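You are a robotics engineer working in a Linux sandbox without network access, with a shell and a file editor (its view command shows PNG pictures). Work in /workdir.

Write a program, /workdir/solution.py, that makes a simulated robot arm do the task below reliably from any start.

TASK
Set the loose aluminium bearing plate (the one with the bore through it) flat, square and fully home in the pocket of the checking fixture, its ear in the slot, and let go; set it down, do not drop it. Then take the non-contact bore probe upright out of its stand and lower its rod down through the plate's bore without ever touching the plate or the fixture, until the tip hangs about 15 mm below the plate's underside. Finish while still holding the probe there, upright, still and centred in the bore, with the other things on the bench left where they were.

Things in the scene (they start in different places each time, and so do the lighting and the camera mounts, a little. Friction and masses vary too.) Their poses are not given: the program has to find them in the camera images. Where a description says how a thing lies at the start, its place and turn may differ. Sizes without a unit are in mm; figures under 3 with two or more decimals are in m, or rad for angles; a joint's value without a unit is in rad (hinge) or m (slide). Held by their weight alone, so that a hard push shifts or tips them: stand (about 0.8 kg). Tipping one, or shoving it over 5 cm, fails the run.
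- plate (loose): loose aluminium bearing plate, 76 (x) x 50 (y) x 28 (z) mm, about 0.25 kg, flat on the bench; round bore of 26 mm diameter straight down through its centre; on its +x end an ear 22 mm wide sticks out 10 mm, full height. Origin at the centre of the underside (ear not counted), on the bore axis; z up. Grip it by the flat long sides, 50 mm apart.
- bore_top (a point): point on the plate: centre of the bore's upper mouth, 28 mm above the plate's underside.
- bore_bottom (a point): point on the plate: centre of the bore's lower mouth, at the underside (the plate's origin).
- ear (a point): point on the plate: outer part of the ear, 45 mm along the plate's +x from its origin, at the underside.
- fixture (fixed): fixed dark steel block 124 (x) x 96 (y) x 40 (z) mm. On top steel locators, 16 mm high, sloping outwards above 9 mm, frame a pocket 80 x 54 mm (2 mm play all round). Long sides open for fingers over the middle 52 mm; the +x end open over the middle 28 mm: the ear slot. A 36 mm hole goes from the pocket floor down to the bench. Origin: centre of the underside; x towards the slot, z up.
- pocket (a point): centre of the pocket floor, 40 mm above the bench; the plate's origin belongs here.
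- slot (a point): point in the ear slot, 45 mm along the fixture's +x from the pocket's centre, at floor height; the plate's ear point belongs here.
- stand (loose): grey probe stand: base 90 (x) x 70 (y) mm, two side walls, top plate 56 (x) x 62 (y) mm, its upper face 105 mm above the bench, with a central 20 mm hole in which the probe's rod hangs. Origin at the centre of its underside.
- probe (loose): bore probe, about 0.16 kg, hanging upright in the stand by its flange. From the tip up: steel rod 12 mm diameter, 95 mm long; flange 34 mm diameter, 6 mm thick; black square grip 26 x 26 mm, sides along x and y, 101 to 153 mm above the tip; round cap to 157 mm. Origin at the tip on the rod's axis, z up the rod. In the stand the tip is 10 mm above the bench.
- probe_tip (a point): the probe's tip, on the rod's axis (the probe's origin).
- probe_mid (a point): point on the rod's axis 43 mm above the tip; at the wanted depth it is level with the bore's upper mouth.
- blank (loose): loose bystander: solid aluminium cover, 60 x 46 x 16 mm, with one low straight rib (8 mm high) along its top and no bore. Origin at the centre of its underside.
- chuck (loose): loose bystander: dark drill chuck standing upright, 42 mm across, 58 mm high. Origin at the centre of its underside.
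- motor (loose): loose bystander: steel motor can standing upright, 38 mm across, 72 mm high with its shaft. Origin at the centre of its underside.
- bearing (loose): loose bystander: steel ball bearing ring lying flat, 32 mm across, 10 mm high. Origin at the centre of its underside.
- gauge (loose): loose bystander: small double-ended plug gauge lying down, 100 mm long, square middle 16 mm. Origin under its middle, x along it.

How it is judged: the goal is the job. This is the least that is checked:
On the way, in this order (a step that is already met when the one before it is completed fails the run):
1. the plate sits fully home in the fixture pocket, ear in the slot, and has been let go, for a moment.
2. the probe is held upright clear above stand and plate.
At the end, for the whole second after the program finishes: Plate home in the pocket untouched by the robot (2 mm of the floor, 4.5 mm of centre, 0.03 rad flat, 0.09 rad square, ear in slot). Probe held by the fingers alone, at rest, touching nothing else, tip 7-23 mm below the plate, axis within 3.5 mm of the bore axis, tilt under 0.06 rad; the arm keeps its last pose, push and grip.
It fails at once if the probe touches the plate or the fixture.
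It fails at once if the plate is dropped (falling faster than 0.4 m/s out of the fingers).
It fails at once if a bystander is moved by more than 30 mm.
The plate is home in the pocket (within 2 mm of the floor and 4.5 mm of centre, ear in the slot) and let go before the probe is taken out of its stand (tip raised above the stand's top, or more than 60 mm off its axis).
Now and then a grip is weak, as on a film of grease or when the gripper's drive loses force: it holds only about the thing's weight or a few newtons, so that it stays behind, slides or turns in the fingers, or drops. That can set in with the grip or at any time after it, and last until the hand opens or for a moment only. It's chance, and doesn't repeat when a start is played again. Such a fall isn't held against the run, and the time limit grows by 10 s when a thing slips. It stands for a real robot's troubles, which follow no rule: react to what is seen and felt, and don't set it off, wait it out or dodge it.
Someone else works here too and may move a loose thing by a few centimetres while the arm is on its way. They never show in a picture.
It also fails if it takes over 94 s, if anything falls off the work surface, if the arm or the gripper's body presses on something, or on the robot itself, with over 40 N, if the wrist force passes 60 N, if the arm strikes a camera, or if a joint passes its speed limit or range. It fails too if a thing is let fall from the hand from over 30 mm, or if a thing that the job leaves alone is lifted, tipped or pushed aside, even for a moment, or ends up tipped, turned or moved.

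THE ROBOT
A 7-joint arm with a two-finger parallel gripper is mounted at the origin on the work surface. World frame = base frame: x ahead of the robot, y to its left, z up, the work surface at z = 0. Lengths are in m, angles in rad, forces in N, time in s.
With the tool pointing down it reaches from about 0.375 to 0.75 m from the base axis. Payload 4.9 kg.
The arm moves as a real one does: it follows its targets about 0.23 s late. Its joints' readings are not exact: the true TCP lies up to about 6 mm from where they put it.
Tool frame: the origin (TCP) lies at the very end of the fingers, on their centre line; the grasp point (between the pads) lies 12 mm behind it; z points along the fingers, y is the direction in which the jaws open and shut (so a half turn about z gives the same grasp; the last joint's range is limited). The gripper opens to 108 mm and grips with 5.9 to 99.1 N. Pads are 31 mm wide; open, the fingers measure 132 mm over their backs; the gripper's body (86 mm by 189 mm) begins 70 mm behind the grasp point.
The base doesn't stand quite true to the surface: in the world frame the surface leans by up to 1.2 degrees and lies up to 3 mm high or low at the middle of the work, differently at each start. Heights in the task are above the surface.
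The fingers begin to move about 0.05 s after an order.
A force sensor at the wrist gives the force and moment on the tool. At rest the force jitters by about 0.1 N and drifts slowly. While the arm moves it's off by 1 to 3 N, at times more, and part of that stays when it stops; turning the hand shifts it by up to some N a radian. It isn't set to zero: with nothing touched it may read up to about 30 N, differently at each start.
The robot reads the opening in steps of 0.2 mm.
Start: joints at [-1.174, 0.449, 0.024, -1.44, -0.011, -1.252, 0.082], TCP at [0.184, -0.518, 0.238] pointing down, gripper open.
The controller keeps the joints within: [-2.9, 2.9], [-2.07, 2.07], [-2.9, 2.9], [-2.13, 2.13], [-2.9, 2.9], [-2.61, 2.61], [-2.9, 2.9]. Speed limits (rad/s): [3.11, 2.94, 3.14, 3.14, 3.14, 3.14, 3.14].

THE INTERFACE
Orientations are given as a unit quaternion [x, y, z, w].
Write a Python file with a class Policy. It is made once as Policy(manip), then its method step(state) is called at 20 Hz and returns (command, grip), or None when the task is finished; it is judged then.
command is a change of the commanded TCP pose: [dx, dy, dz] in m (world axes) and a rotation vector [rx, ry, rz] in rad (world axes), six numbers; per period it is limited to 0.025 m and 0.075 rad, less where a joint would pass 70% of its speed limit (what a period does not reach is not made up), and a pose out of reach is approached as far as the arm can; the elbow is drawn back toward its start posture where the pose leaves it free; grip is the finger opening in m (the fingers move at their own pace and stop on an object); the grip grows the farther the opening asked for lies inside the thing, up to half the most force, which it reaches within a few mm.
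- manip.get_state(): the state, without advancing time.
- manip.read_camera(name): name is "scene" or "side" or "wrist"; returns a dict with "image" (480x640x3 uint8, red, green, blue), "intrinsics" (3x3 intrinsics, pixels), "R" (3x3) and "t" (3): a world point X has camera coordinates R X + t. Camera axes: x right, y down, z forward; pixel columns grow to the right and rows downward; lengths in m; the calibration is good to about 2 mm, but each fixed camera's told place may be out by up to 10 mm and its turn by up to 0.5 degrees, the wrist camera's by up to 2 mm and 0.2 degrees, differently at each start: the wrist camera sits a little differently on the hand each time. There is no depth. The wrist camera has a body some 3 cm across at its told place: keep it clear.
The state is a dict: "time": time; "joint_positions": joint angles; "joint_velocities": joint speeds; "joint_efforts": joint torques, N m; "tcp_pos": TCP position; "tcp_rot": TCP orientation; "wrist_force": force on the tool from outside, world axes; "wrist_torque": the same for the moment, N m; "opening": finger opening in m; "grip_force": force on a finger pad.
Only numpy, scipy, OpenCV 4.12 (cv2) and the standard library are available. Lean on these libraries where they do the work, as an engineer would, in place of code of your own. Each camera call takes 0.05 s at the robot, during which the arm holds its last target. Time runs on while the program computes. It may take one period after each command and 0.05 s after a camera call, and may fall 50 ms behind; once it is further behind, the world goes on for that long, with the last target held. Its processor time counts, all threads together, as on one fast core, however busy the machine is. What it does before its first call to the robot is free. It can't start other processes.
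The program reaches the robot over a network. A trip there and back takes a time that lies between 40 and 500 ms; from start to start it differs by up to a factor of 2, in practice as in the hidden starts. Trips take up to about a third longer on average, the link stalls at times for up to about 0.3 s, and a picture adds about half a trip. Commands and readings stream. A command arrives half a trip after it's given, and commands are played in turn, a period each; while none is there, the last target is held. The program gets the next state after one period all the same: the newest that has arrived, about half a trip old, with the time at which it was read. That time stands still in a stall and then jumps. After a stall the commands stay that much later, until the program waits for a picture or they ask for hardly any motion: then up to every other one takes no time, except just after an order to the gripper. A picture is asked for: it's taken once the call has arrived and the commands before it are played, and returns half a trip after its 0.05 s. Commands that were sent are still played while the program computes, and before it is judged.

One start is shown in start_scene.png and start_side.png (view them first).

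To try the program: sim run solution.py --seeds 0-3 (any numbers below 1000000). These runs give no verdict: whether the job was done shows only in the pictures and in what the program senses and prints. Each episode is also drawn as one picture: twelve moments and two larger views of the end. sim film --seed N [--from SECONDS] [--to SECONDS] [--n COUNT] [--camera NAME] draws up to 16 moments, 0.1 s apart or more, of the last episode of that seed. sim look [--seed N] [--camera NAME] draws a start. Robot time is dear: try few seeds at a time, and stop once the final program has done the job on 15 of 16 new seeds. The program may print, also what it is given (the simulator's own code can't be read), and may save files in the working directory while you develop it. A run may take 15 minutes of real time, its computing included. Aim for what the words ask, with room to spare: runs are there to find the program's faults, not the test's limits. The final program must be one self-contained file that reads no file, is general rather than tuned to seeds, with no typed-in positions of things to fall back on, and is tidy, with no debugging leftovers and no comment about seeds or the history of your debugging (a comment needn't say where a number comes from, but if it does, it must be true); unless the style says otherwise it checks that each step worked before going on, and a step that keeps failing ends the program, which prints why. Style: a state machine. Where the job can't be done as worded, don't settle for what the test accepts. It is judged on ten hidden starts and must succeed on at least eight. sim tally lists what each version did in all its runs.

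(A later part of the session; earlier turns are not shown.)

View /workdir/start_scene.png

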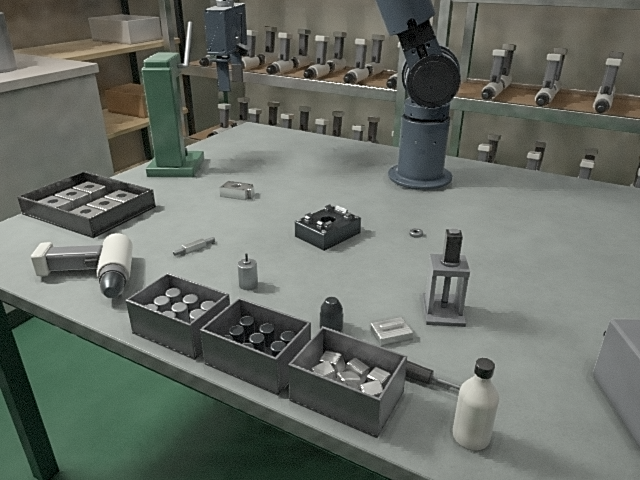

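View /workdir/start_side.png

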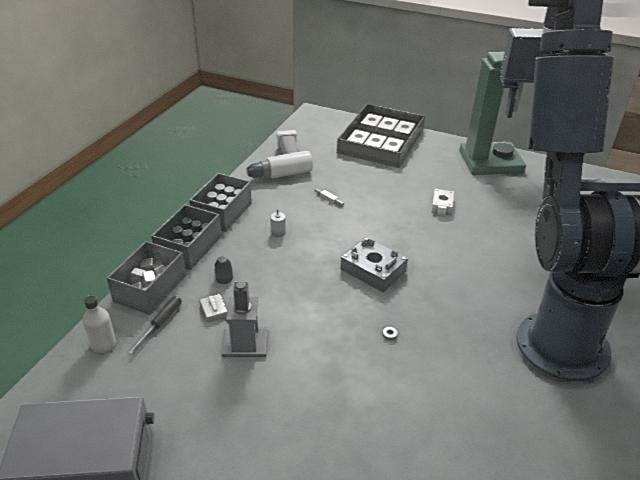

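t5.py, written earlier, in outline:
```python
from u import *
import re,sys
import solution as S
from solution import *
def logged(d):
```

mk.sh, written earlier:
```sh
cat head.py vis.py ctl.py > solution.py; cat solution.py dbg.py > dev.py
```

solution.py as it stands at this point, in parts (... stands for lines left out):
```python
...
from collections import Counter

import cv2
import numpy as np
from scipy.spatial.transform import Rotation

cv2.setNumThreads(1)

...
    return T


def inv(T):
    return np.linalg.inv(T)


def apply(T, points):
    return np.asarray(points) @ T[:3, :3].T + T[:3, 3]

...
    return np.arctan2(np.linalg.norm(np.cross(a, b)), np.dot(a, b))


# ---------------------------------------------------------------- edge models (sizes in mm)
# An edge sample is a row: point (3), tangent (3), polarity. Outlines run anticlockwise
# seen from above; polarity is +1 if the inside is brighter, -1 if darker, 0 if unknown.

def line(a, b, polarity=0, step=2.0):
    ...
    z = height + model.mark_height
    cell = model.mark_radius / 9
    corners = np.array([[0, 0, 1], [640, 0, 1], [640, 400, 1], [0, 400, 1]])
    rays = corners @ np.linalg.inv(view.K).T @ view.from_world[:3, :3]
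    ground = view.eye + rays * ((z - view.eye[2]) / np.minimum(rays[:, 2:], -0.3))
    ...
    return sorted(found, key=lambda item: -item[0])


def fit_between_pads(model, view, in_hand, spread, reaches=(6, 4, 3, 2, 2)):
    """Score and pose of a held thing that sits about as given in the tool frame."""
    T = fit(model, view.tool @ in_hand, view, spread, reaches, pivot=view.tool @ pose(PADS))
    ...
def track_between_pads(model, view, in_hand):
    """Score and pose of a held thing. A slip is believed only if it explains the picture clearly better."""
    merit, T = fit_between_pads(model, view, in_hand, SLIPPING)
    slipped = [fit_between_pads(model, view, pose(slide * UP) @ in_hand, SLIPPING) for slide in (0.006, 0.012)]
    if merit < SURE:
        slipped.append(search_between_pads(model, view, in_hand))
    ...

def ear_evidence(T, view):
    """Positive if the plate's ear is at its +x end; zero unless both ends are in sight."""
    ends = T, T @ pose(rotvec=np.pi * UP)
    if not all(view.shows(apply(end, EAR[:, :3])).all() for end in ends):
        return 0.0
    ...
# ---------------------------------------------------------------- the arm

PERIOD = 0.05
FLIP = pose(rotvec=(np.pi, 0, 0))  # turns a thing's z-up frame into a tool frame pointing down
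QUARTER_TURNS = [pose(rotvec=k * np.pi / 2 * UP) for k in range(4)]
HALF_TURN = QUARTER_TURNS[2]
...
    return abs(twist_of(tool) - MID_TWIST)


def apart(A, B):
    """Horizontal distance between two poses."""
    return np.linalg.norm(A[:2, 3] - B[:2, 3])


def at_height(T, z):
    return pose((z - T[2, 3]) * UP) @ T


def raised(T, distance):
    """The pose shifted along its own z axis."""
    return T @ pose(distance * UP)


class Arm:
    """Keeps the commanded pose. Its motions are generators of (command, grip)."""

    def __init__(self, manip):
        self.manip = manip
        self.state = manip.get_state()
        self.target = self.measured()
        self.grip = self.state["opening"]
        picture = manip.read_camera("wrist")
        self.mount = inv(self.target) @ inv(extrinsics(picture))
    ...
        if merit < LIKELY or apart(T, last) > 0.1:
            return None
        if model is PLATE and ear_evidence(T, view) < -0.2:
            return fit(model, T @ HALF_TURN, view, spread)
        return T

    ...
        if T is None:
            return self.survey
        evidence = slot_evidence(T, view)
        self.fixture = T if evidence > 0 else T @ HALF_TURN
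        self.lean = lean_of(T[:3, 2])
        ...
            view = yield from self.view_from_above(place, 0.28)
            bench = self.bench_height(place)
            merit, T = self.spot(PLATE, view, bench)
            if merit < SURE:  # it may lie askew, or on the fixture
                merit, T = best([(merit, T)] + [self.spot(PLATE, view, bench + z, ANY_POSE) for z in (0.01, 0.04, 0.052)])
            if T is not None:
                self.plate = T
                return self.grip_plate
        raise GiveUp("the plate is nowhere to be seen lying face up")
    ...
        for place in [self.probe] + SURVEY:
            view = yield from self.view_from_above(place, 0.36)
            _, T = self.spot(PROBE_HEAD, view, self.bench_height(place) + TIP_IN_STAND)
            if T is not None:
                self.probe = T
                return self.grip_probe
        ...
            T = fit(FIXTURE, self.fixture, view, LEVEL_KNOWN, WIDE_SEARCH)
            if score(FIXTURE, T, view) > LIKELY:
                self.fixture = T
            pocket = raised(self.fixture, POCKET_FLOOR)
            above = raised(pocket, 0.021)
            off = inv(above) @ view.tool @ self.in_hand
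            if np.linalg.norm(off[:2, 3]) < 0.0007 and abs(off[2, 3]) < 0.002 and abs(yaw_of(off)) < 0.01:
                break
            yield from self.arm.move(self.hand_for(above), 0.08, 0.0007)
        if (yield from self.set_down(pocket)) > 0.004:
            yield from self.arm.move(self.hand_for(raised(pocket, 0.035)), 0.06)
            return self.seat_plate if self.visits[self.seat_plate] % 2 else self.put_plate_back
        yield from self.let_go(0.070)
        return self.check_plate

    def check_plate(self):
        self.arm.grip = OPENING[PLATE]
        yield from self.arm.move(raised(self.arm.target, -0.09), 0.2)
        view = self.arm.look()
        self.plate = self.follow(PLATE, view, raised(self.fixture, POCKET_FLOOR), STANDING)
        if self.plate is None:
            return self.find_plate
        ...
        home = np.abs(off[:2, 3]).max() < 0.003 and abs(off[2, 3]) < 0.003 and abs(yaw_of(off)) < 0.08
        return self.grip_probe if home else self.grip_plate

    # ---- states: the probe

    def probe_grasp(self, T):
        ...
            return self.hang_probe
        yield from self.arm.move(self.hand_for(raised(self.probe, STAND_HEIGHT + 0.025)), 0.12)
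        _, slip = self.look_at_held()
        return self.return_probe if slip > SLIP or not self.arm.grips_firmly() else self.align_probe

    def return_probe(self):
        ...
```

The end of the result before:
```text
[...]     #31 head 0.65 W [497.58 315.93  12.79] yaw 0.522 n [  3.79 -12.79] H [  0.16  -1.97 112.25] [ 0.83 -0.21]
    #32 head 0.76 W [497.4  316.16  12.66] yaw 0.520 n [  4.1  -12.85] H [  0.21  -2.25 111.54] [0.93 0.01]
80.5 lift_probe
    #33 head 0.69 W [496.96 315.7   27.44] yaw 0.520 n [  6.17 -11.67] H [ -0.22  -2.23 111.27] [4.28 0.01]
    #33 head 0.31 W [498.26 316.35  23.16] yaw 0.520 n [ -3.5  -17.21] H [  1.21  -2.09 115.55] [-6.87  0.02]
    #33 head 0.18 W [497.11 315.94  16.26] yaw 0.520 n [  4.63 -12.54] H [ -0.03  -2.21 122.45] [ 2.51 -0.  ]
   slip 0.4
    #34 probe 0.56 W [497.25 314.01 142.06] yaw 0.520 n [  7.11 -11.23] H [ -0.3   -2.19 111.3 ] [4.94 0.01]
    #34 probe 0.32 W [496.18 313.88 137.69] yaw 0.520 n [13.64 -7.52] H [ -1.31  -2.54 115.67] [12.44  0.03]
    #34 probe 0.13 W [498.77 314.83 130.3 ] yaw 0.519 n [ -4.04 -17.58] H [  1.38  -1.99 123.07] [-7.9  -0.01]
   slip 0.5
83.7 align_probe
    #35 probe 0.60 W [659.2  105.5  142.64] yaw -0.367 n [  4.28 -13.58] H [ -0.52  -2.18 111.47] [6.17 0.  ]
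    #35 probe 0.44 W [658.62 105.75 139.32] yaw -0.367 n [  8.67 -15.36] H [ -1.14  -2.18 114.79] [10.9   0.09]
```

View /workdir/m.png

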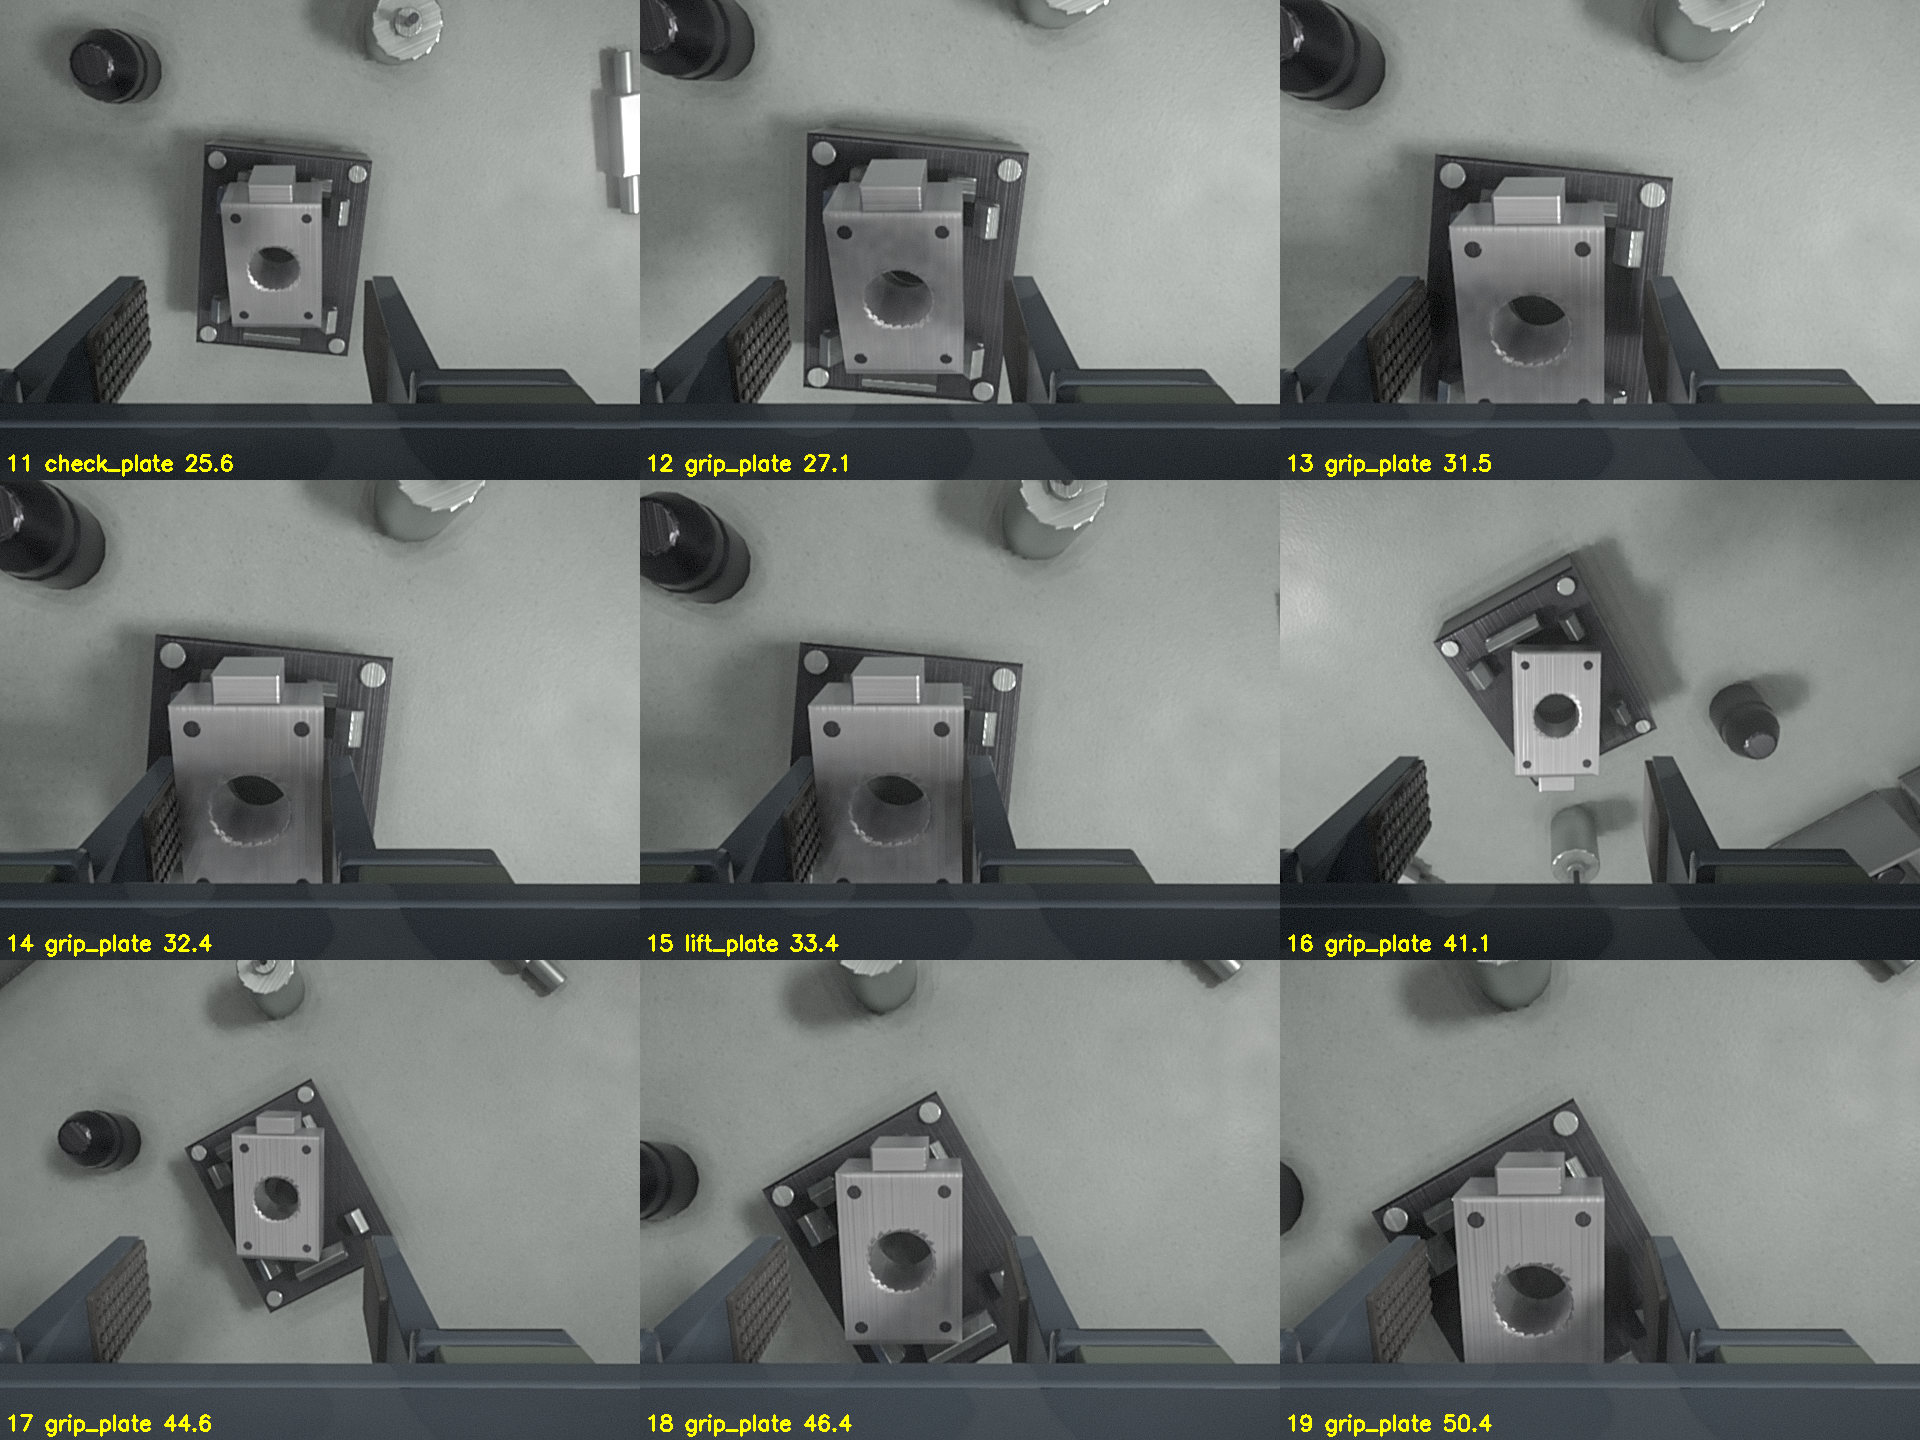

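```bash
cd /workdir; python3 - <<'E'
def between(a,b,new):
    global s
    i=s.index(a); j=s.index(b,i) if b else len(s); s=s[:i]+new+s[j:]
def rep(a,b):
    global s
    assert a in s,a; s=s.replace(a,b)
s=open('vis.py').read()
rep("for slide in (0.006, 0.012)]","\n               for slide in (-0.003, 0.003, 0.007, 0.012)]")
s=s.replace("SLIPPING) \n","SLIPPING)\n")
rep("def fit_between_pads(",'''def fit_askew(model, T, view):
    """Score and pose of a thing near T that may be tilted any way and lie either way round."""
    mark = model.mark_height * UP
    tilts = [(0, 0, 0), (0.2, 0, 0), (-0.2, 0, 0), (0, 0.2, 0), (0, -0.2, 0)]
    fits = [fit(model, T @ end @ pose(mark, tilt) @ pose(-mark), view, ANY_POSE, WIDE_SEARCH)
            for end in (np.eye(4), HALF_TURN) for tilt in tilts]
    return best((score(model, T, view), T) for T in fits)


def fit_between_pads(''')
rep("T @ pose(rotvec=np.pi * UP)","T @ HALF_TURN")
rep("def inv(T):\n    return np.linalg.inv(T)\n\n\n","")
rep("import numpy as np\n","import numpy as np\nfrom numpy.linalg import inv\n");s=s.replace("np.linalg.inv(","inv(")
rep('''

# ---------------------------------------------------------------- edge models''','''

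def apart(A, B):
    """Horizontal distance between two poses."""
    return np.linalg.norm(A[:2, 3] - B[:2, 3])


def at_height(T, z):
    return pose((z - T[2, 3]) * UP) @ T


def raised(T, distance):
    """The pose shifted along its own z axis."""
    return T @ pose(distance * UP)


FLIP = pose(rotvec=(np.pi, 0, 0))  # turns a thing's z-up frame into a tool frame pointing down
QUARTER_TURNS = [pose(rotvec=k * np.pi / 2 * UP) for k in range(4)]
HALF_TURN = QUARTER_TURNS[2]


# ---------------------------------------------------------------- edge models''')
open('vis.py','w').write(s)
s=open('ctl.py').read()
between("FLIP = pose","MID_TWIST","");between("def apart","class Arm","")
between("            if merit < SURE:  # it may lie","            if T is not None:\n                self.plate",'''            if merit < 0.75:  # it may lie askew, or on the fixture
                _, T = best([(merit, T)] + [self.spot(PLATE, view, bench + z, ANY_POSE) for z in (0.01, 0.04, 0.052)])
                T = T if T is None else fit_askew(PLATE, T, view)[1]
''')
between("        self.plate = self.follow(PLATE, view, raised(","    # ---- states: the probe",'''        pocket = raised(self.fixture, POCKET_FLOOR)
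        T = fit(PLATE, pocket, view, LEANING, WIDE_SEARCH)
        if score(PLATE, T, view) < SURE:
            return self.find_plate
        off = inv(pocket) @ T
        if np.abs(off[:3, 3]).max() > 0.003 or abs(yaw_of(off)) > 0.08 or angle_between(off[:3, 2], UP) > 0.05:
            return self.find_plate
        self.plate = fit(PLATE, pose(T[:3, 3] - pocket[:3, 3]) @ pocket, view, LEVEL_KNOWN)
        return self.grip_probe

''')
rep("return self.return_probe if slip > SLIP or","return self.return_probe if slip > 1.5 * SLIP or")
open('ctl.py','w').write(s)
E
sh mk.sh; cat > t12.py <<'E'
from t5 import *
for d in sorted(x[5:] for x in glob.glob('data/r0*')):
    L=list(logged(d))
    for k,c in enumerate(pics(d)):
        if c['tag'].split()[1]=='check_plate':
            n=int(c['tag'].split()[0]);v=View(c,c['mount'],c['st']['opening']);F=[T for j,m,T in L if m=='fix' and j<n][-1]
            p=raised(F,.04);T=fit(PLATE,p,v,LEANING,WIDE_SEARCH);o=inv(p)@T;print(d,round(score(PLATE,T,v),2),o[:3,3]*1e3,o[:2,2]*1e3,round(yaw_of(o),3))
            if d=='r020' and n==11:
                s,T=best([x for z in(.01,.04,.052) for x in detect(PLATE,v,z,np.zeros(3),ANY_POSE)]);print(s);s,T=fit_askew(PLATE,T,v);print(s,T)
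E
OMP_NUM_THREADS=1 python3 t12.py; cat solution.py
```

```text
r005 0.83 [-0.185 -0.685  0.257] [-0.337 16.737] -0.001
r006 0.85 [ 0.197 -0.899  0.931] [-3.219 21.401] -0.001
r007 0.86 [-0.163 -0.446  0.06 ] [-10.182  22.1  ] 0.003
r008 0.88 [-0.363 -0.949  0.476] [-3.104 20.48 ] -0.002
r009 0.87 [-0.481  0.05   0.797] [-0.38  12.007] -0.002
r010 0.83 [-0.201 -0.215 -0.57 ] [2.841 2.829] -0.002
r011 0.87 [ 0.075 -0.429  0.614] [-7.853 20.577] -0.001
r012 0.89 [-0.227 -0.322 -0.691] [-2.272  0.014] 0.002
r013 0.87 [-0.17  -0.764 -0.399] [-2.196 19.406] 0.002
r014 0.87 [ 0.019 -0.244 -0.312] [-9.538 13.462] -0.001
r015 0.91 [ 0.168 -0.743 -0.365] [-1.709 19.316] 0.0
r016 0.88 [ 0.426 -1.203 -0.59 ] [ 1.127 19.225] 0.002
r019 0.84 [ 0.133 -0.295 -0.358] [-8.631 14.841] -0.002
r020 0.42 [-1.501 -0.175  2.716] [  6.582 -22.535] 0.101
0.8560373969894353
0.8619091191457549 [[ 0.976  0.028 -0.218  0.578]
 [-0.021  0.999  0.034 -0.05 ]
 [ 0.219 -0.029  0.975  0.053]
 [ 0.     0.     0.     1.   ]]
r020 0.9 [ 0.4   -0.635  0.06 ] [-5.904 21.097] 0.001
"""Seat the bearing plate in the checking fixture, then hold the bore probe centred in its bore.

Everything is measured with the wrist camera, by fitting edge models of the parts to its
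pictures. A held part and the place it must go to are measured in the same picture, so the
errors of the camera mount and of the joint readings largely cancel.

Policy is a state machine. Each state is a generator that yields one command per period
and returns the next state.
"""
from collections import Counter

import cv2
import numpy as np
from numpy.linalg import inv
from scipy.spatial.transform import Rotation

cv2.setNumThreads(1)

MM = 1e-3
UP = np.array([0.0, 0.0, 1.0])
PADS = np.array([0.0, 0.0, -0.012])  # the grasp point in the tool frame


# ---------------------------------------------------------------- poses (4x4 matrices)

def pose(pos=(0, 0, 0), rotvec=(0, 0, 0)):
    T = np.eye(4)
    T[:3, :3] = Rotation.from_rotvec(rotvec).as_matrix()
    T[:3, 3] = pos
    return T


def apply(T, points):
    return np.asarray(points) @ T[:3, :3].T + T[:3, 3]


def rotvec_of(T):
    return Rotation.from_matrix(T[:3, :3]).as_rotvec()


def yaw_of(T):
    return np.arctan2(T[1, 0], T[0, 0])


def wrap(angle):
    return (angle + np.pi) % (2 * np.pi) - np.pi


def angle_between(a, b):
    return np.arctan2(np.linalg.norm(np.cross(a, b)), np.dot(a, b))


def apart(A, B):
    """Horizontal distance between two poses."""
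    return np.linalg.norm(A[:2, 3] - B[:2, 3])


def at_height(T, z):
    return pose((z - T[2, 3]) * UP) @ T


def raised(T, distance):
    """The pose shifted along its own z axis."""
    return T @ pose(distance * UP)


FLIP = pose(rotvec=(np.pi, 0, 0))  # turns a thing's z-up frame into a tool frame pointing down
QUARTER_TURNS = [pose(rotvec=k * np.pi / 2 * UP) for k in range(4)]
HALF_TURN = QUARTER_TURNS[2]


# ---------------------------------------------------------------- edge models (sizes in mm)
# An edge sample is a row: point (3), tangent (3), polarity. Outlines run anticlockwise
# seen from above; polarity is +1 if the inside is brighter, -1 if darker, 0 if unknown.

def line(a, b, polarity=0, step=2.0):
    a, b = np.array(a, float), np.array(b, float)
    length = np.linalg.norm(b - a)
    n = max(2, round(length / step))
    points = a + np.outer((np.arange(n) + 0.5) / n, b - a)
    return np.c_[points * MM, np.tile((b - a) / length, (n, 1)), np.full(n, polarity)]


def outline(corners, z, polarity=0, step=2.0):
    ends = zip(corners, corners[1:] + corners[:1])
    return np.vstack([line((*a, z), (*b, z), polarity, step) for a, b in ends])


def rectangle(x, y, z, polarity=0, step=2.0):
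    return outline([(x, y), (-x, y), (-x, -y), (x, -y)], z, polarity, step)


def circle(x, y, z, radius, polarity=0, n=32):
    a = np.arange(n) * 2 * np.pi / n
    points = np.c_[x + radius * np.cos(a), y + radius * np.sin(a), np.full(n, z)]
    return np.c_[points * MM, -np.sin(a), np.cos(a), np.zeros(n), np.full(n, polarity)]


def moved(edges, T):
    return np.c_[apply(T, edges[:, :3]), edges[:, 3:6] @ T[:3, :3].T, edges[:, 6]]


def box(x0, x1, y0, y1, z0, z1):
    return np.array([[x0, y0, z0], [x1, y1, z1]]) * MM


def hidden(points, eye, boxes):
    """Which points lie behind one of the axis-aligned boxes, seen from the eye."""
    ray = points - eye
    ray[np.abs(ray) < 1e-9] = 1e-9
    result = np.zeros(len(points), bool)
    for low, high in boxes:
        a, b = (low - eye) / ray, (high - eye) / ray
        enter, leave = np.minimum(a, b).max(1), np.maximum(a, b).min(1)
        result |= (enter < leave) & (enter < 1) & (leave > 0)
    return result


class Model:
    """A thing's edges, the boxes that hide them, and the round mark it is first spotted by."""

    def __init__(self, top, sides, solids, mark):
        self.top = np.vstack(top)
        self.edges = np.vstack(top + sides)
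        self.solids = solids
        self.mark_height, self.mark_radius, self.mark_polarity = mark[0] * MM, mark[1] * MM, mark[2]

    def all_edges(self, eye):
        return self.edges

    def seen_from(self, eye):
        edges = self.all_edges(eye)
        return edges[~hidden(edges[:, :3], eye, self.solids)]


class ModelWithRod(Model):
    """The probe with its rod, whose outline turns with the viewpoint."""

    ROD = np.vstack([line((0, 6, 4), (0, 6, 90), step=2.5), line((0, -6, 4), (0, -6, 90), step=2.5)]
                    + [edges[edges[:, 0] > 2 * MM] for edges in   # tip, and the dark band above it
                       (circle(0, 0, 0, 6, 0, 48), circle(0, 0, 8.5, 6, -1, 48), circle(0, 0, 13.5, 6, 1, 48))])

    def all_edges(self, eye):
        return np.vstack([self.edges, moved(self.ROD, pose(rotvec=np.arctan2(eye[1], eye[0]) * UP))])


CORNERS = [(1, 1), (-1, 1), (-1, -1), (1, -1)]

EAR = np.vstack([line((48, -10, 27.5), (48, 10, 27.5)),
                 line((40, 11, 27.5), (47, 11, 27.5)), line((40, -11, 27.5), (47, -11, 27.5))])

PLATE = Model(
    top=[outline([(37.7, 25.4), (-37, 25.4), (-37, -25.4), (37.7, -25.4)], 27.5, 0, 3.0), EAR,
         circle(0, 0, 28, 13.25, -1, 32)] + [circle(30.1 * i, 18.05 * j, 28, 2.5, -1, 16) for i, j in CORNERS],
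    sides=[outline([(38, 11), (48, 11), (48, -11), (38, -11), (38, -25), (-38, -25), (-38, 25), (38, 25)], 0.3, 0, 3.0)],
    solids=[box(-37.3, 37.3, -24.7, 24.7, 0, 27), box(37, 47.6, -10.5, 10.5, 0, 27)],
    mark=(28, 13.1, -1))

FIXTURE = Model(
    top=[rectangle(62, 48, 40, 0, 4.0), circle(0, 0, 40, 18.2, -1, 32)]
        + [circle(54 * i, 40 * j, 42.8, 5, 1, 20) for i, j in CORNERS],
    sides=[], solids=[], mark=(40, 18.2, -1))

PROBE_PARTS = dict(
    top=[rectangle(12.85, 12.85, 153, 0, 2.0), circle(0, 0, 157.5, 9.05, 1, 40)],
    sides=[circle(0, 0, 101, 16.3, 0, 60), circle(0, 0, 95, 17, 0, 60), rectangle(13, 13, 101, -1, 1.5)]
          + [line((13 * i, 13 * j, 104), (13 * i, 13 * j, 150), step=4.0) for i, j in CORNERS],
    solids=[box(-12.6, 12.6, -12.6, 12.6, 101, 152.7), box(-16, 16, -5, 5, 95, 100.7), box(-5, 5, -16, 16, 95, 100.7),
            box(-14, 14, -9, 9, 95, 100.7), box(-9, 9, -14, 14, 95, 100.7), box(-12, 12, -12, 12, 95, 100.7)],
    mark=(157, 9.1, 1))
PROBE_HEAD = Model(**PROBE_PARTS)
PROBE = ModelWithRod(**PROBE_PARTS)

STAND_HOLE = Model(top=[circle(0, 0, 105, 10, -1, 40)], sides=[], solids=[], mark=(105, 10, -1))


# ---------------------------------------------------------------- pictures

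def extrinsics(picture):
    T = np.eye(4)
    T[:3, :3], T[:3, 3] = picture["R"], picture["t"]
    return T


class View:
    """One wrist picture with its calibration and the hand as it was at that moment."""

    def __init__(self, picture, mount, opening):
        self.K = picture["intrinsics"]
        self.from_world = extrinsics(picture)
        camera = inv(self.from_world)
        self.eye = camera[:3, 3]
        self.tool = camera @ inv(mount)
        grey = cv2.cvtColor(picture["image"], cv2.COLOR_RGB2GRAY).astype(np.float32)
        smooth = cv2.GaussianBlur(grey, (0, 0), 0.9)
        level = cv2.blur(grey, (15, 15)) + 30
        self.image = np.log(smooth + 30)
        self.gradient = np.dstack([cv2.Sobel(smooth, cv2.CV_32F, *order, scale=0.125) / level
                                   for order in ((1, 0), (0, 1))])
        gap = opening / 2 / MM
        fingers = [box(-19, 19, gap - 2, gap + 16, -85, 3), box(-19, 19, -gap - 16, -gap + 2, -85, 3)]
        self.obstacles = [(inv(self.tool), fingers)]

    def add_obstacle(self, T, boxes):
        self.obstacles.append((inv(T), boxes))

    def project(self, points):
        p = apply(self.from_world, points) @ self.K.T
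        return p[..., :2] / np.maximum(p[..., 2:], 1e-3)

    def shows(self, points):
        u, v = self.project(points).T
        clear = (u > 5) & (u < 634) & (v > 5) & (v < np.where(u < 450, 386, 350))   # the hand fills the rest
        for to_local, boxes in self.obstacles:
            clear &= ~hidden(apply(to_local, points), apply(to_local, self.eye), boxes)
        return clear

    def pixels_and_normals(self, T, edges):
        """Where the edge samples appear, and the image direction towards their inside."""
        at = self.project(apply(T, edges[:, :3]))
        along = self.project(apply(T, edges[:, :3] + 1e-4 * edges[:, 3:6])) - at
        along /= np.linalg.norm(along, axis=1, keepdims=True) + 1e-12
        return at, np.c_[along[:, 1], -along[:, 0]]

    def visible_edges(self, model, T):
        edges = model.seen_from(apply(inv(T), self.eye))
        return edges[self.shows(apply(T, edges[:, :3]))]


def sample(image, pixels):
    return cv2.remap(image, pixels.astype(np.float32), None, cv2.INTER_LINEAR, borderMode=cv2.BORDER_REPLICATE)


def signed(values, polarity):
    return np.where(polarity == 0, np.abs(values), values * polarity)


EDGE_CONTRAST = 0.012  # least step in log brightness per pixel that counts as an edge


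def agreement(view, T, edges, contrast=EDGE_CONTRAST):
    """For each sample, up to 1 if the picture has an edge of the right direction there."""
    at, normal = view.pixels_and_normals(T, edges)
    g = sample(view.gradient, at[None])[0]
    across = signed((g * normal).sum(1), edges[:, 6])
    return across * np.abs(across) / ((g * g).sum(1) + contrast ** 2)


def match_edges(view, T, edges, reach):
    """Offset in pixels along each sample's normal to the best edge within reach, and its weight."""
    at, normal = view.pixels_and_normals(T, edges)
    steps = np.arange(-reach - 0.5, reach + 0.51, 0.5)
    g = sample(view.gradient, at[:, None] + steps[None, :, None] * normal[:, None])
    across = signed((g * normal[:, None]).sum(2), edges[:, 6:7])
    middle = across[:, 1:-1]
    peak = (middle >= across[:, :-2]) & (middle > across[:, 2:]) & (middle > 0.8 * np.linalg.norm(g[:, 1:-1], axis=2))
    merit = np.where(peak, middle, 0) * np.exp(-(steps[1:-1] / reach) ** 2)
    rows, i = np.arange(len(at)), merit.argmax(1) + 1
    before, top, after = across[rows, i - 1], across[rows, i], across[rows, i + 1]
    offset = steps[i] + 0.25 * (before - after) / np.minimum(before - 2 * top + after, -1e-9)
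    found = merit.max(1) > 0.5 * EDGE_CONTRAST
    return at, normal, np.where(found, offset, 0), found * top ** 2 / (top ** 2 + 4 * EDGE_CONTRAST ** 2)


def score(model, T, view):
    """Share of the model's visible edges found just where they belong; low for a thing mostly out of sight."""
    edges = view.visible_edges(model, T)
    if len(edges) == 0:
        return 0.0
    _, _, offset, weight = match_edges(view, T, edges, 3)
    aligned = np.maximum(agreement(view, T, edges, 0.4 * EDGE_CONTRAST), 0) ** 2
    return (aligned * (weight > 0) / (1 + offset ** 4)).sum() / max(len(edges), 0.5 * len(model.top))


SAMPLE_WEIGHT = 0.15  # per square pixel; low because the samples along an edge share their errors
NUDGE = 1e-5
NUDGES = [pose(d[:3], d[3:]) for d in NUDGE * np.eye(6)]


def fit(model, guess, view, spread, reaches=(6, 4, 3, 2, 2), pivot=None):
    """Robust Gauss-Newton fit of a pose to the picture's edges, looked for ever closer by.

    The spread is measured along and about the axes of the pivot: by default, the thing's own.
    """
    pivot = guess if pivot is None else pivot
    attached, strayed, stiffness = inv(pivot) @ guess, np.eye(4), 1 / np.square(spread)
    for reach in reaches:
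        frame = pivot @ strayed
        edges = view.visible_edges(model, frame @ attached)
        if len(edges) == 0:
            break
        at, normal, offset, weight = match_edges(view, frame @ attached, edges, reach)
        J = np.stack([((view.project(apply(frame @ nudge @ attached, edges[:, :3])) - at) * normal).sum(1)
                      for nudge in NUDGES], 1) / NUDGE
        weight = SAMPLE_WEIGHT * weight / (1 + (2 * offset / reach) ** 2) ** 2
        d = np.linalg.solve(J.T @ (J * weight[:, None]) + np.diag(stiffness),
                            J.T @ (weight * offset) - stiffness * np.r_[strayed[:3, 3], rotvec_of(strayed)])
        strayed = strayed @ pose(d[:3], d[3:])
    return pivot @ strayed @ attached


def marks(model, view, height, count):
    """Likeliest places of the model's round mark, from the view warped onto the mark's plane."""
    z = height + model.mark_height
    cell = model.mark_radius / 9
    corners = np.array([[0, 0, 1], [640, 0, 1], [640, 400, 1], [0, 400, 1]])
    rays = corners @ inv(view.K).T @ view.from_world[:3, :3]
    ground = view.eye + rays * ((z - view.eye[2]) / np.minimum(rays[:, 2:], -0.3))
    low, high = ground[:, :2].min(0), ground[:, :2].max(0)
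    plane = np.array([[cell, 0, low[0]], [0, cell, low[1]], [0, 0, z], [0, 0, 1]])
    flat = cv2.warpPerspective(view.image, view.K @ view.from_world[:3] @ plane,
                               tuple(int(n) for n in (high - low) / cell),
                               flags=cv2.INTER_LINEAR | cv2.WARP_INVERSE_MAP, borderMode=cv2.BORDER_REPLICATE)
    gx, gy = (cv2.Sobel(flat, cv2.CV_32F, *order, scale=0.125) for order in ((1, 0), (0, 1)))
    size = np.sqrt(gx * gx + gy * gy + EDGE_CONTRAST ** 2)
    y, x = np.mgrid[-11:12, -11:12]
    radius = np.hypot(x, y) + 1e-6
    ring = -model.mark_polarity * np.exp(-(radius - 9) ** 2) / radius
    response = cv2.filter2D(gx / size, -1, ring * x) + cv2.filter2D(gy / size, -1, ring * y)
    rows, cols = np.nonzero((response == cv2.dilate(response, np.ones((9, 9)))) & (response > 20))
    strongest = np.argsort(-response[rows, cols])[:count]
    return [np.r_[low + cell * np.array([cols[i], rows[i]]), height] for i in strongest]


# How far a fitted pose may stray from its first guess: x, y, z in m, then turns about them in rad.
STANDING = np.array([0.02, 0.02, 0.007, 0.003, 0.003, 0.3])
LEANING = np.array([0.02, 0.02, 0.01, 0.03, 0.03, 0.3])
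LEVEL_KNOWN = np.array([0.02, 0.02, 0.0005, 0.001, 0.001, 0.3])
ANY_POSE = np.array([0.02, 0.02, 0.02, 0.3, 0.3, 0.3])
# The same for a held thing, about the grasp point and in the tool's axes.
JUST_GRIPPED = np.array([0.003, 0.003, 0.003, 0.001, 0.008, 0.002])
SLIPPING = np.array([0.0007, 0.001, 0.01, 0.001, 0.03, 0.002])
< truncated lines 353-706 >
...elf.arm.close_on(WIDTH[model])) and self.arm.grips_firmly()):
            yield from self.arm.open(OPENING[model])
            return False
        view = self.arm.look()
        seen = inv(view.tool) @ T
        quarters = round(yaw_of(seen @ FLIP) / (np.pi / 2))
        squared = pose(seen[:3, 3], quarters * np.pi / 2 * UP) @ FLIP  # the pads square the thing up
        _, T = fit_between_pads(PROBE_HEAD if model is PROBE else model, view, squared, JUST_GRIPPED, WIDE_SEARCH)
        self.held, self.in_hand = model, inv(view.tool) @ T
        self.as_gripped = self.in_hand
        return True

    def let_go(self, opening):
        self.held = None
        yield from self.arm.open(opening)

    def look_at_held(self, model=None):
        """Look and update the in-hand pose. Returns the view, and how far the thing has slipped
        since the last look: infinitely far if it cannot be made out."""
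        model, view, before = model or self.held, self.arm.look(), self.in_hand
        merit, T = track_between_pads(model, view, before)
        if merit < LIKELY:
            return view, np.inf
        self.in_hand = inv(view.tool) @ T
        view.add_obstacle(T, PROBE_OUTLINE if self.held is PROBE else PLATE.solids)
        slip = self.shift(before)
        if model is PROBE_HEAD and slip < 0.5 * SLIP:  # the head alone tells little about where the tip is
            self.in_hand = before
        return view, slip

    def shift(self, earlier):
        """How far the held thing has moved between the pads; a turn counts as far as it moves the far end."""
        change = self.in_hand @ inv(earlier)
        return max(np.linalg.norm(apply(change, PADS) - PADS), LEVER[self.held] * np.linalg.norm(rotvec_of(change)))

    def hand_for(self, T):
        """The tool pose that puts the held thing at T."""
        return T @ inv(self.in_hand)

    def held_pose(self):
        return self.arm.target @ self.in_hand

    def set_down(self, T):
        """Lower the held thing from just above T until it is felt to rest; tell how far above T that was."""
        def gap():
            return (inv(T) @ self.held_pose())[2, 3]

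        if gap() > 0.004 and (yield from self.arm.feel(self.hand_for(raised(T, 0.003)), 0.012, 6.0)):
            return gap()
        if gap() > 0.002:
            yield from self.arm.feel(self.hand_for(raised(T, -0.004)), 0.003, 2.5)
        return gap()

    def put_back(self, T):
        """Set the held thing down at T, straight below it, and let go."""
        if (inv(T) @ self.held_pose())[2, 3] > 0.02:
            yield from self.arm.move(self.hand_for(raised(T, 0.02)), 0.1)
        yield from self.set_down(T)
        yield from self.let_go(OPENING[self.held])

    # ---- states: finding things

    def survey(self):
        found = dict.fromkeys((PLATE, FIXTURE, PROBE_HEAD), NOT_FOUND)
        for number, station in enumerate(SURVEY):
            yield from self.arm.move(station, 0.45, 0.005)
            view = self.arm.look()
            for model, so_far in found.items():
                found[model] = best([so_far, self.spot(model, view, TIP_IN_STAND if model is PROBE_HEAD else 0.0)])
            if min(merit for merit, _ in found.values()) > (SURE if number < 2 else 0.45):
                break
        self.plate, self.fixture, self.probe = (T for _, T in found.values())
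        missing = [name for name, (_, T) in zip(("plate", "fixture", "probe"), found.values()) if T is None]
        if missing:
            raise GiveUp(f"could not find the {' or the '.join(missing)}")
        return self.inspect_fixture

    def inspect_fixture(self):
        """Measure the fixture, which end its slot is at, and with it the lean of the bench."""
        height = TRAVEL_HEIGHT + 0.02 * self.visits[self.inspect_fixture]
        view = yield from self.view_from_above(self.fixture, height)
        T = self.follow(FIXTURE, view, self.fixture, LEANING)
        if T is None:
            return self.survey
        evidence = slot_evidence(T, view)
        self.fixture = T if evidence > 0 else T @ HALF_TURN
        self.lean = lean_of(T[:3, 2])
        self.plate, self.probe = self.upright(self.plate), self.upright(self.probe)
        return self.grip_plate if abs(evidence) > 0.3 else self.inspect_fixture

    def find_plate(self):
        """Look for a plate that has got away: below the hand first, then all over the bench."""
        yield from self.arm.open(OPENING[PLATE])
        for place in [self.arm.target] + SURVEY:
            view = yield from self.view_from_above(place, 0.28)
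            bench = self.bench_height(place)
            merit, T = self.spot(PLATE, view, bench)
            if merit < 0.75:  # it may lie askew, or on the fixture
                _, T = best([(merit, T)] + [self.spot(PLATE, view, bench + z, ANY_POSE) for z in (0.01, 0.04, 0.052)])
                T = T if T is None else fit_askew(PLATE, T, view)[1]
            if T is not None:
                self.plate = T
                return self.grip_plate
        raise GiveUp("the plate is nowhere to be seen lying face up")

    def find_probe(self):
        """Look for the probe: where it last hung first, then all over the bench."""
        yield from self.arm.open(OPENING[PROBE])
        for place in [self.probe] + SURVEY:
            view = yield from self.view_from_above(place, 0.36)
            _, T = self.spot(PROBE_HEAD, view, self.bench_height(place) + TIP_IN_STAND)
            if T is not None:
                self.probe = T
                return self.grip_probe
        raise GiveUp("the probe is not in its stand, and cannot be taken upright from anywhere else")

    # ---- states: the plate

    def plate_grasp(self, T):
        """Of the two ways round to grip the plate, the one that suits the last joint here and at the pocket."""
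        now = self.arm.target
        limit = np.clip(strain_of(now) + 0.08, MAX_STRAIN, MAX_STRAIN + 0.08)

        def cost(grasp):
            pick, place = strain_of(T @ grasp), strain_of(self.fixture @ grasp)
            detour = abs(twist_of(T @ grasp) - twist_of(now))
            return 10 * (pick > limit) + 5 * (place > MAX_STRAIN) + max(pick, place) + 0.2 * detour

        return T @ min((PLATE_GRASP @ turn @ FLIP for turn in (np.eye(4), HALF_TURN)), key=cost)

    def grip_plate(self):
        on_bench = self.plate[2, 3] - self.bench_height(self.plate) < 0.008
        undisturbed = on_bench and not self.visits[self.find_plate]
        stages = [(0.13, 0.3, 0.06), (0.035, 0.2, 0.01), (0.0, 0.08 if undisturbed else None, 0.004)]
        self.arm.grip = OPENING[PLATE]
        T, around = yield from self.reach_for(PLATE, self.plate, self.plate_grasp, stages, STANDING if on_bench else ANY_POSE)
        if T is None:
            return self.find_plate
        self.plate = T
        return self.lift_plate if around and (yield from self.take_hold(PLATE, T)) else self.grip_plate

    def lift_plate(self):
        """Lift a little, and see that the plate has come along before going higher."""
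        self.jaw_centre = self.in_hand[1, 3]
        yield from self.arm.move(self.hand_for(pose(0.012 * UP) @ self.plate), 0.05)
        _, slip = self.look_at_held()
        if slip > SLIP or not self.arm.grips_firmly():
            return self.put_plate_back
        return self.carry_plate if strain_of(self.hand_for(self.fixture)) < MAX_STRAIN + 0.08 else self.turn_plate

    def turn_plate(self):
        """The last joint cannot take this grasp to the pocket: turn the plate until the other grasp is in range."""
        other = wrap(twist_of(self.arm.target) + np.pi - MID_TWIST)
        self.plate = self.plate @ pose(rotvec=(np.sign(other) * (MAX_STRAIN - 0.15) - other) * UP)
        yield from self.arm.move(self.hand_for(raised(self.plate, 0.008)))
        return self.put_plate_back

    def put_plate_back(self):
        """Set the plate down where it was taken from, for a fresh grip."""
        if apart(self.held_pose(), self.plate) > 0.02:
            yield from self.carry_plate_to(self.plate)
            self.look_at_held()
        yield from self.put_back(self.plate)
        return self.grip_plate

    def carry_plate_to(self, T):
        height = self.bench_height(T) + CARRY_HEIGHT
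        way = self.arm.path(self.hand_for(T), 0.4)
        if min(apart(tool, self.probe) for tool in way) < 0.14:
            height = TRAVEL_HEIGHT - 0.02
        yield from self.arm.move(self.hand_for(at_height(self.held_pose(), height)), 0.15, None)
        yield from self.arm.move(self.hand_for(at_height(T, height)), 0.25)

    def carry_plate(self):
        yield from self.carry_plate_to(self.fixture)
        return self.seat_plate

    def seat_plate(self):
        """Line the plate up with the pocket as both are seen now, then lower it by feel."""
        for _ in range(4):
            view, slip = self.look_at_held()
            if slip == np.inf or self.shift(self.as_gripped) > MAX_SHIFT:
                return self.put_plate_back
            T = fit(FIXTURE, self.fixture, view, LEVEL_KNOWN, WIDE_SEARCH)
            if score(FIXTURE, T, view) > LIKELY:
                self.fixture = T
            pocket = raised(self.fixture, POCKET_FLOOR)
            above = raised(pocket, 0.021)
            off = inv(above) @ view.tool @ self.in_hand
            if np.linalg.norm(off[:2, 3]) < 0.0007 and abs(off[2, 3]) < 0.002 and abs(yaw_of(off)) < 0.01:
                break
            yield from self.arm.move(self.hand_for(above), 0.08, 0.0007)
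        if (yield from self.set_down(pocket)) > 0.004:
            yield from self.arm.move(self.hand_for(raised(pocket, 0.035)), 0.06)
            return self.seat_plate if self.visits[self.seat_plate] % 2 else self.put_plate_back
        yield from self.let_go(0.070)
        return self.check_plate

    def check_plate(self):
        self.arm.grip = OPENING[PLATE]
        yield from self.arm.move(raised(self.arm.target, -0.09), 0.2)
        view = self.arm.look()
        pocket = raised(self.fixture, POCKET_FLOOR)
        T = fit(PLATE, pocket, view, LEANING, WIDE_SEARCH)
        if score(PLATE, T, view) < SURE:
            return self.find_plate
        off = inv(pocket) @ T
        if np.abs(off[:3, 3]).max() > 0.003 or abs(yaw_of(off)) > 0.08 or angle_between(off[:3, 2], UP) > 0.05:
            return self.find_plate
        self.plate = fit(PLATE, pose(T[:3, 3] - pocket[:3, 3]) @ pocket, view, LEVEL_KNOWN)
        return self.grip_probe

    # ---- states: the probe

    def probe_grasp(self, T):
        """Of the four ways round to grip the probe, the one that needs least turning."""
        now = twist_of(self.arm.target)
        grasps = [T @ PROBE_GRASP @ turn @ FLIP @ pose((0, -self.jaw_centre, 0)) for turn in QUARTER_TURNS]
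        return min(grasps, key=lambda tool: strain_of(tool) + 0.3 * abs(twist_of(tool) - now))

    def grip_probe(self):
        stages = [(0.14, 0.3, 0.06), (0.065, 0.2, 0.006), (0.0, 0.08, 0.003)]
        self.arm.grip = OPENING[PROBE]
        T, around = yield from self.reach_for(PROBE_HEAD, self.probe, self.probe_grasp, stages, STANDING)
        if T is None:
            return self.find_probe
        self.probe = T
        return self.lift_probe if around and (yield from self.take_hold(PROBE, T)) else self.grip_probe

    def lift_probe(self):
        """Lift a little, see that the probe has come along, then draw it clear of the stand."""
        self.probe = self.upright(self.held_pose())
        yield from self.arm.move(self.hand_for(raised(self.probe, 0.015)), 0.05)
        _, slip = self.look_at_held(PROBE_HEAD)
        if slip > SLIP or not self.arm.grips_firmly():
            return self.hang_probe
        yield from self.arm.move(self.hand_for(raised(self.probe, STAND_HEIGHT + 0.025)), 0.12)
        _, slip = self.look_at_held()
        return self.return_probe if slip > 1.5 * SLIP or not self.arm.grips_firmly() else self.align_probe

    def return_probe(self):
        """Take a probe that has slipped back over the stand and find the hole again."""
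        above = raised(self.probe, STAND_HEIGHT + 0.03)
        yield from self.arm.move(self.hand_for(at_height(self.held_pose(), above[2, 3])), 0.12, None)
        yield from self.arm.move(self.hand_for(above), 0.25)
        view, _ = self.look_at_held()
        hole = self.follow(STAND_HOLE, view, raised(self.probe, -TIP_IN_STAND), LEVEL_KNOWN)
        if hole is not None:
            self.probe = pose(hole[:3, 3] - self.probe[:3, 3]) @ raised(self.probe, TIP_IN_STAND)
        yield from self.arm.move(self.hand_for(raised(self.probe, STAND_HEIGHT)), 0.08, 0.001)
        if (yield from self.arm.feel(self.hand_for(raised(self.probe, STAND_HEIGHT - 0.02)), 0.012, 5.0)):
            return self.return_probe
        return self.hang_probe

    def hang_probe(self):
        """Lower the probe, its rod in the stand's hole, onto its flange, for a fresh grip."""
        yield from self.put_back(self.probe)
        return self.grip_probe

    def in_bore(self, height):
        """The probe's pose on the bore's axis with its tip that far above the plate's underside."""
        now = twist_of(self.arm.target)
        poses = [raised(self.plate, height) @ turn for turn in QUARTER_TURNS]
        return min(poses, key=lambda T: abs(twist_of(self.hand_for(T)) - now))

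    def centre_probe(self, height, model, tolerance):
        """Look and correct until the tip is on the bore's axis at that height; tell whether it got there."""
        for _ in range(4):
            view, slip = self.look_at_held(model)
            if slip == np.inf or self.shift(self.as_gripped) > MAX_SHIFT:
                return False
            T = fit(PLATE, self.plate, view, LEVEL_KNOWN, WIDE_SEARCH)
            if score(PLATE, T, view) < LIKELY:
                raise GiveUp("the plate cannot be made out below the probe")
            self.plate = T
            off = inv(self.in_bore(height)) @ view.tool @ self.in_hand
            if np.linalg.norm(off[:2, 3]) < tolerance and abs(off[2, 3]) < 0.003 and slip < SLIP:
                return True
            yield from self.arm.move(self.hand_for(self.in_bore(height)), 0.08, 0.0007)
        return False

    def align_probe(self):
        goal = self.in_bore(PLATE_HEIGHT + 0.05)
        yield from self.arm.move(self.hand_for(at_height(goal, max(goal[2, 3], self.held_pose()[2, 3]))), 0.25)
        centred = yield from self.centre_probe(PLATE_HEIGHT + 0.02, PROBE, 0.001)
        return self.lower_probe if centred else self.return_probe

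    def lower_probe(self):
        yield from self.arm.move(self.hand_for(self.in_bore(-TIP_DEPTH)), 0.05, 0.0007)
        if (yield from self.centre_probe(-TIP_DEPTH, PROBE_HEAD, 0.002)):
            return self.hold_probe
        return self.return_probe

    def hold_probe(self):
        yield from self.arm.wait(0.3)
        print("Done: the plate is home and the probe is held centred in its bore.")
```

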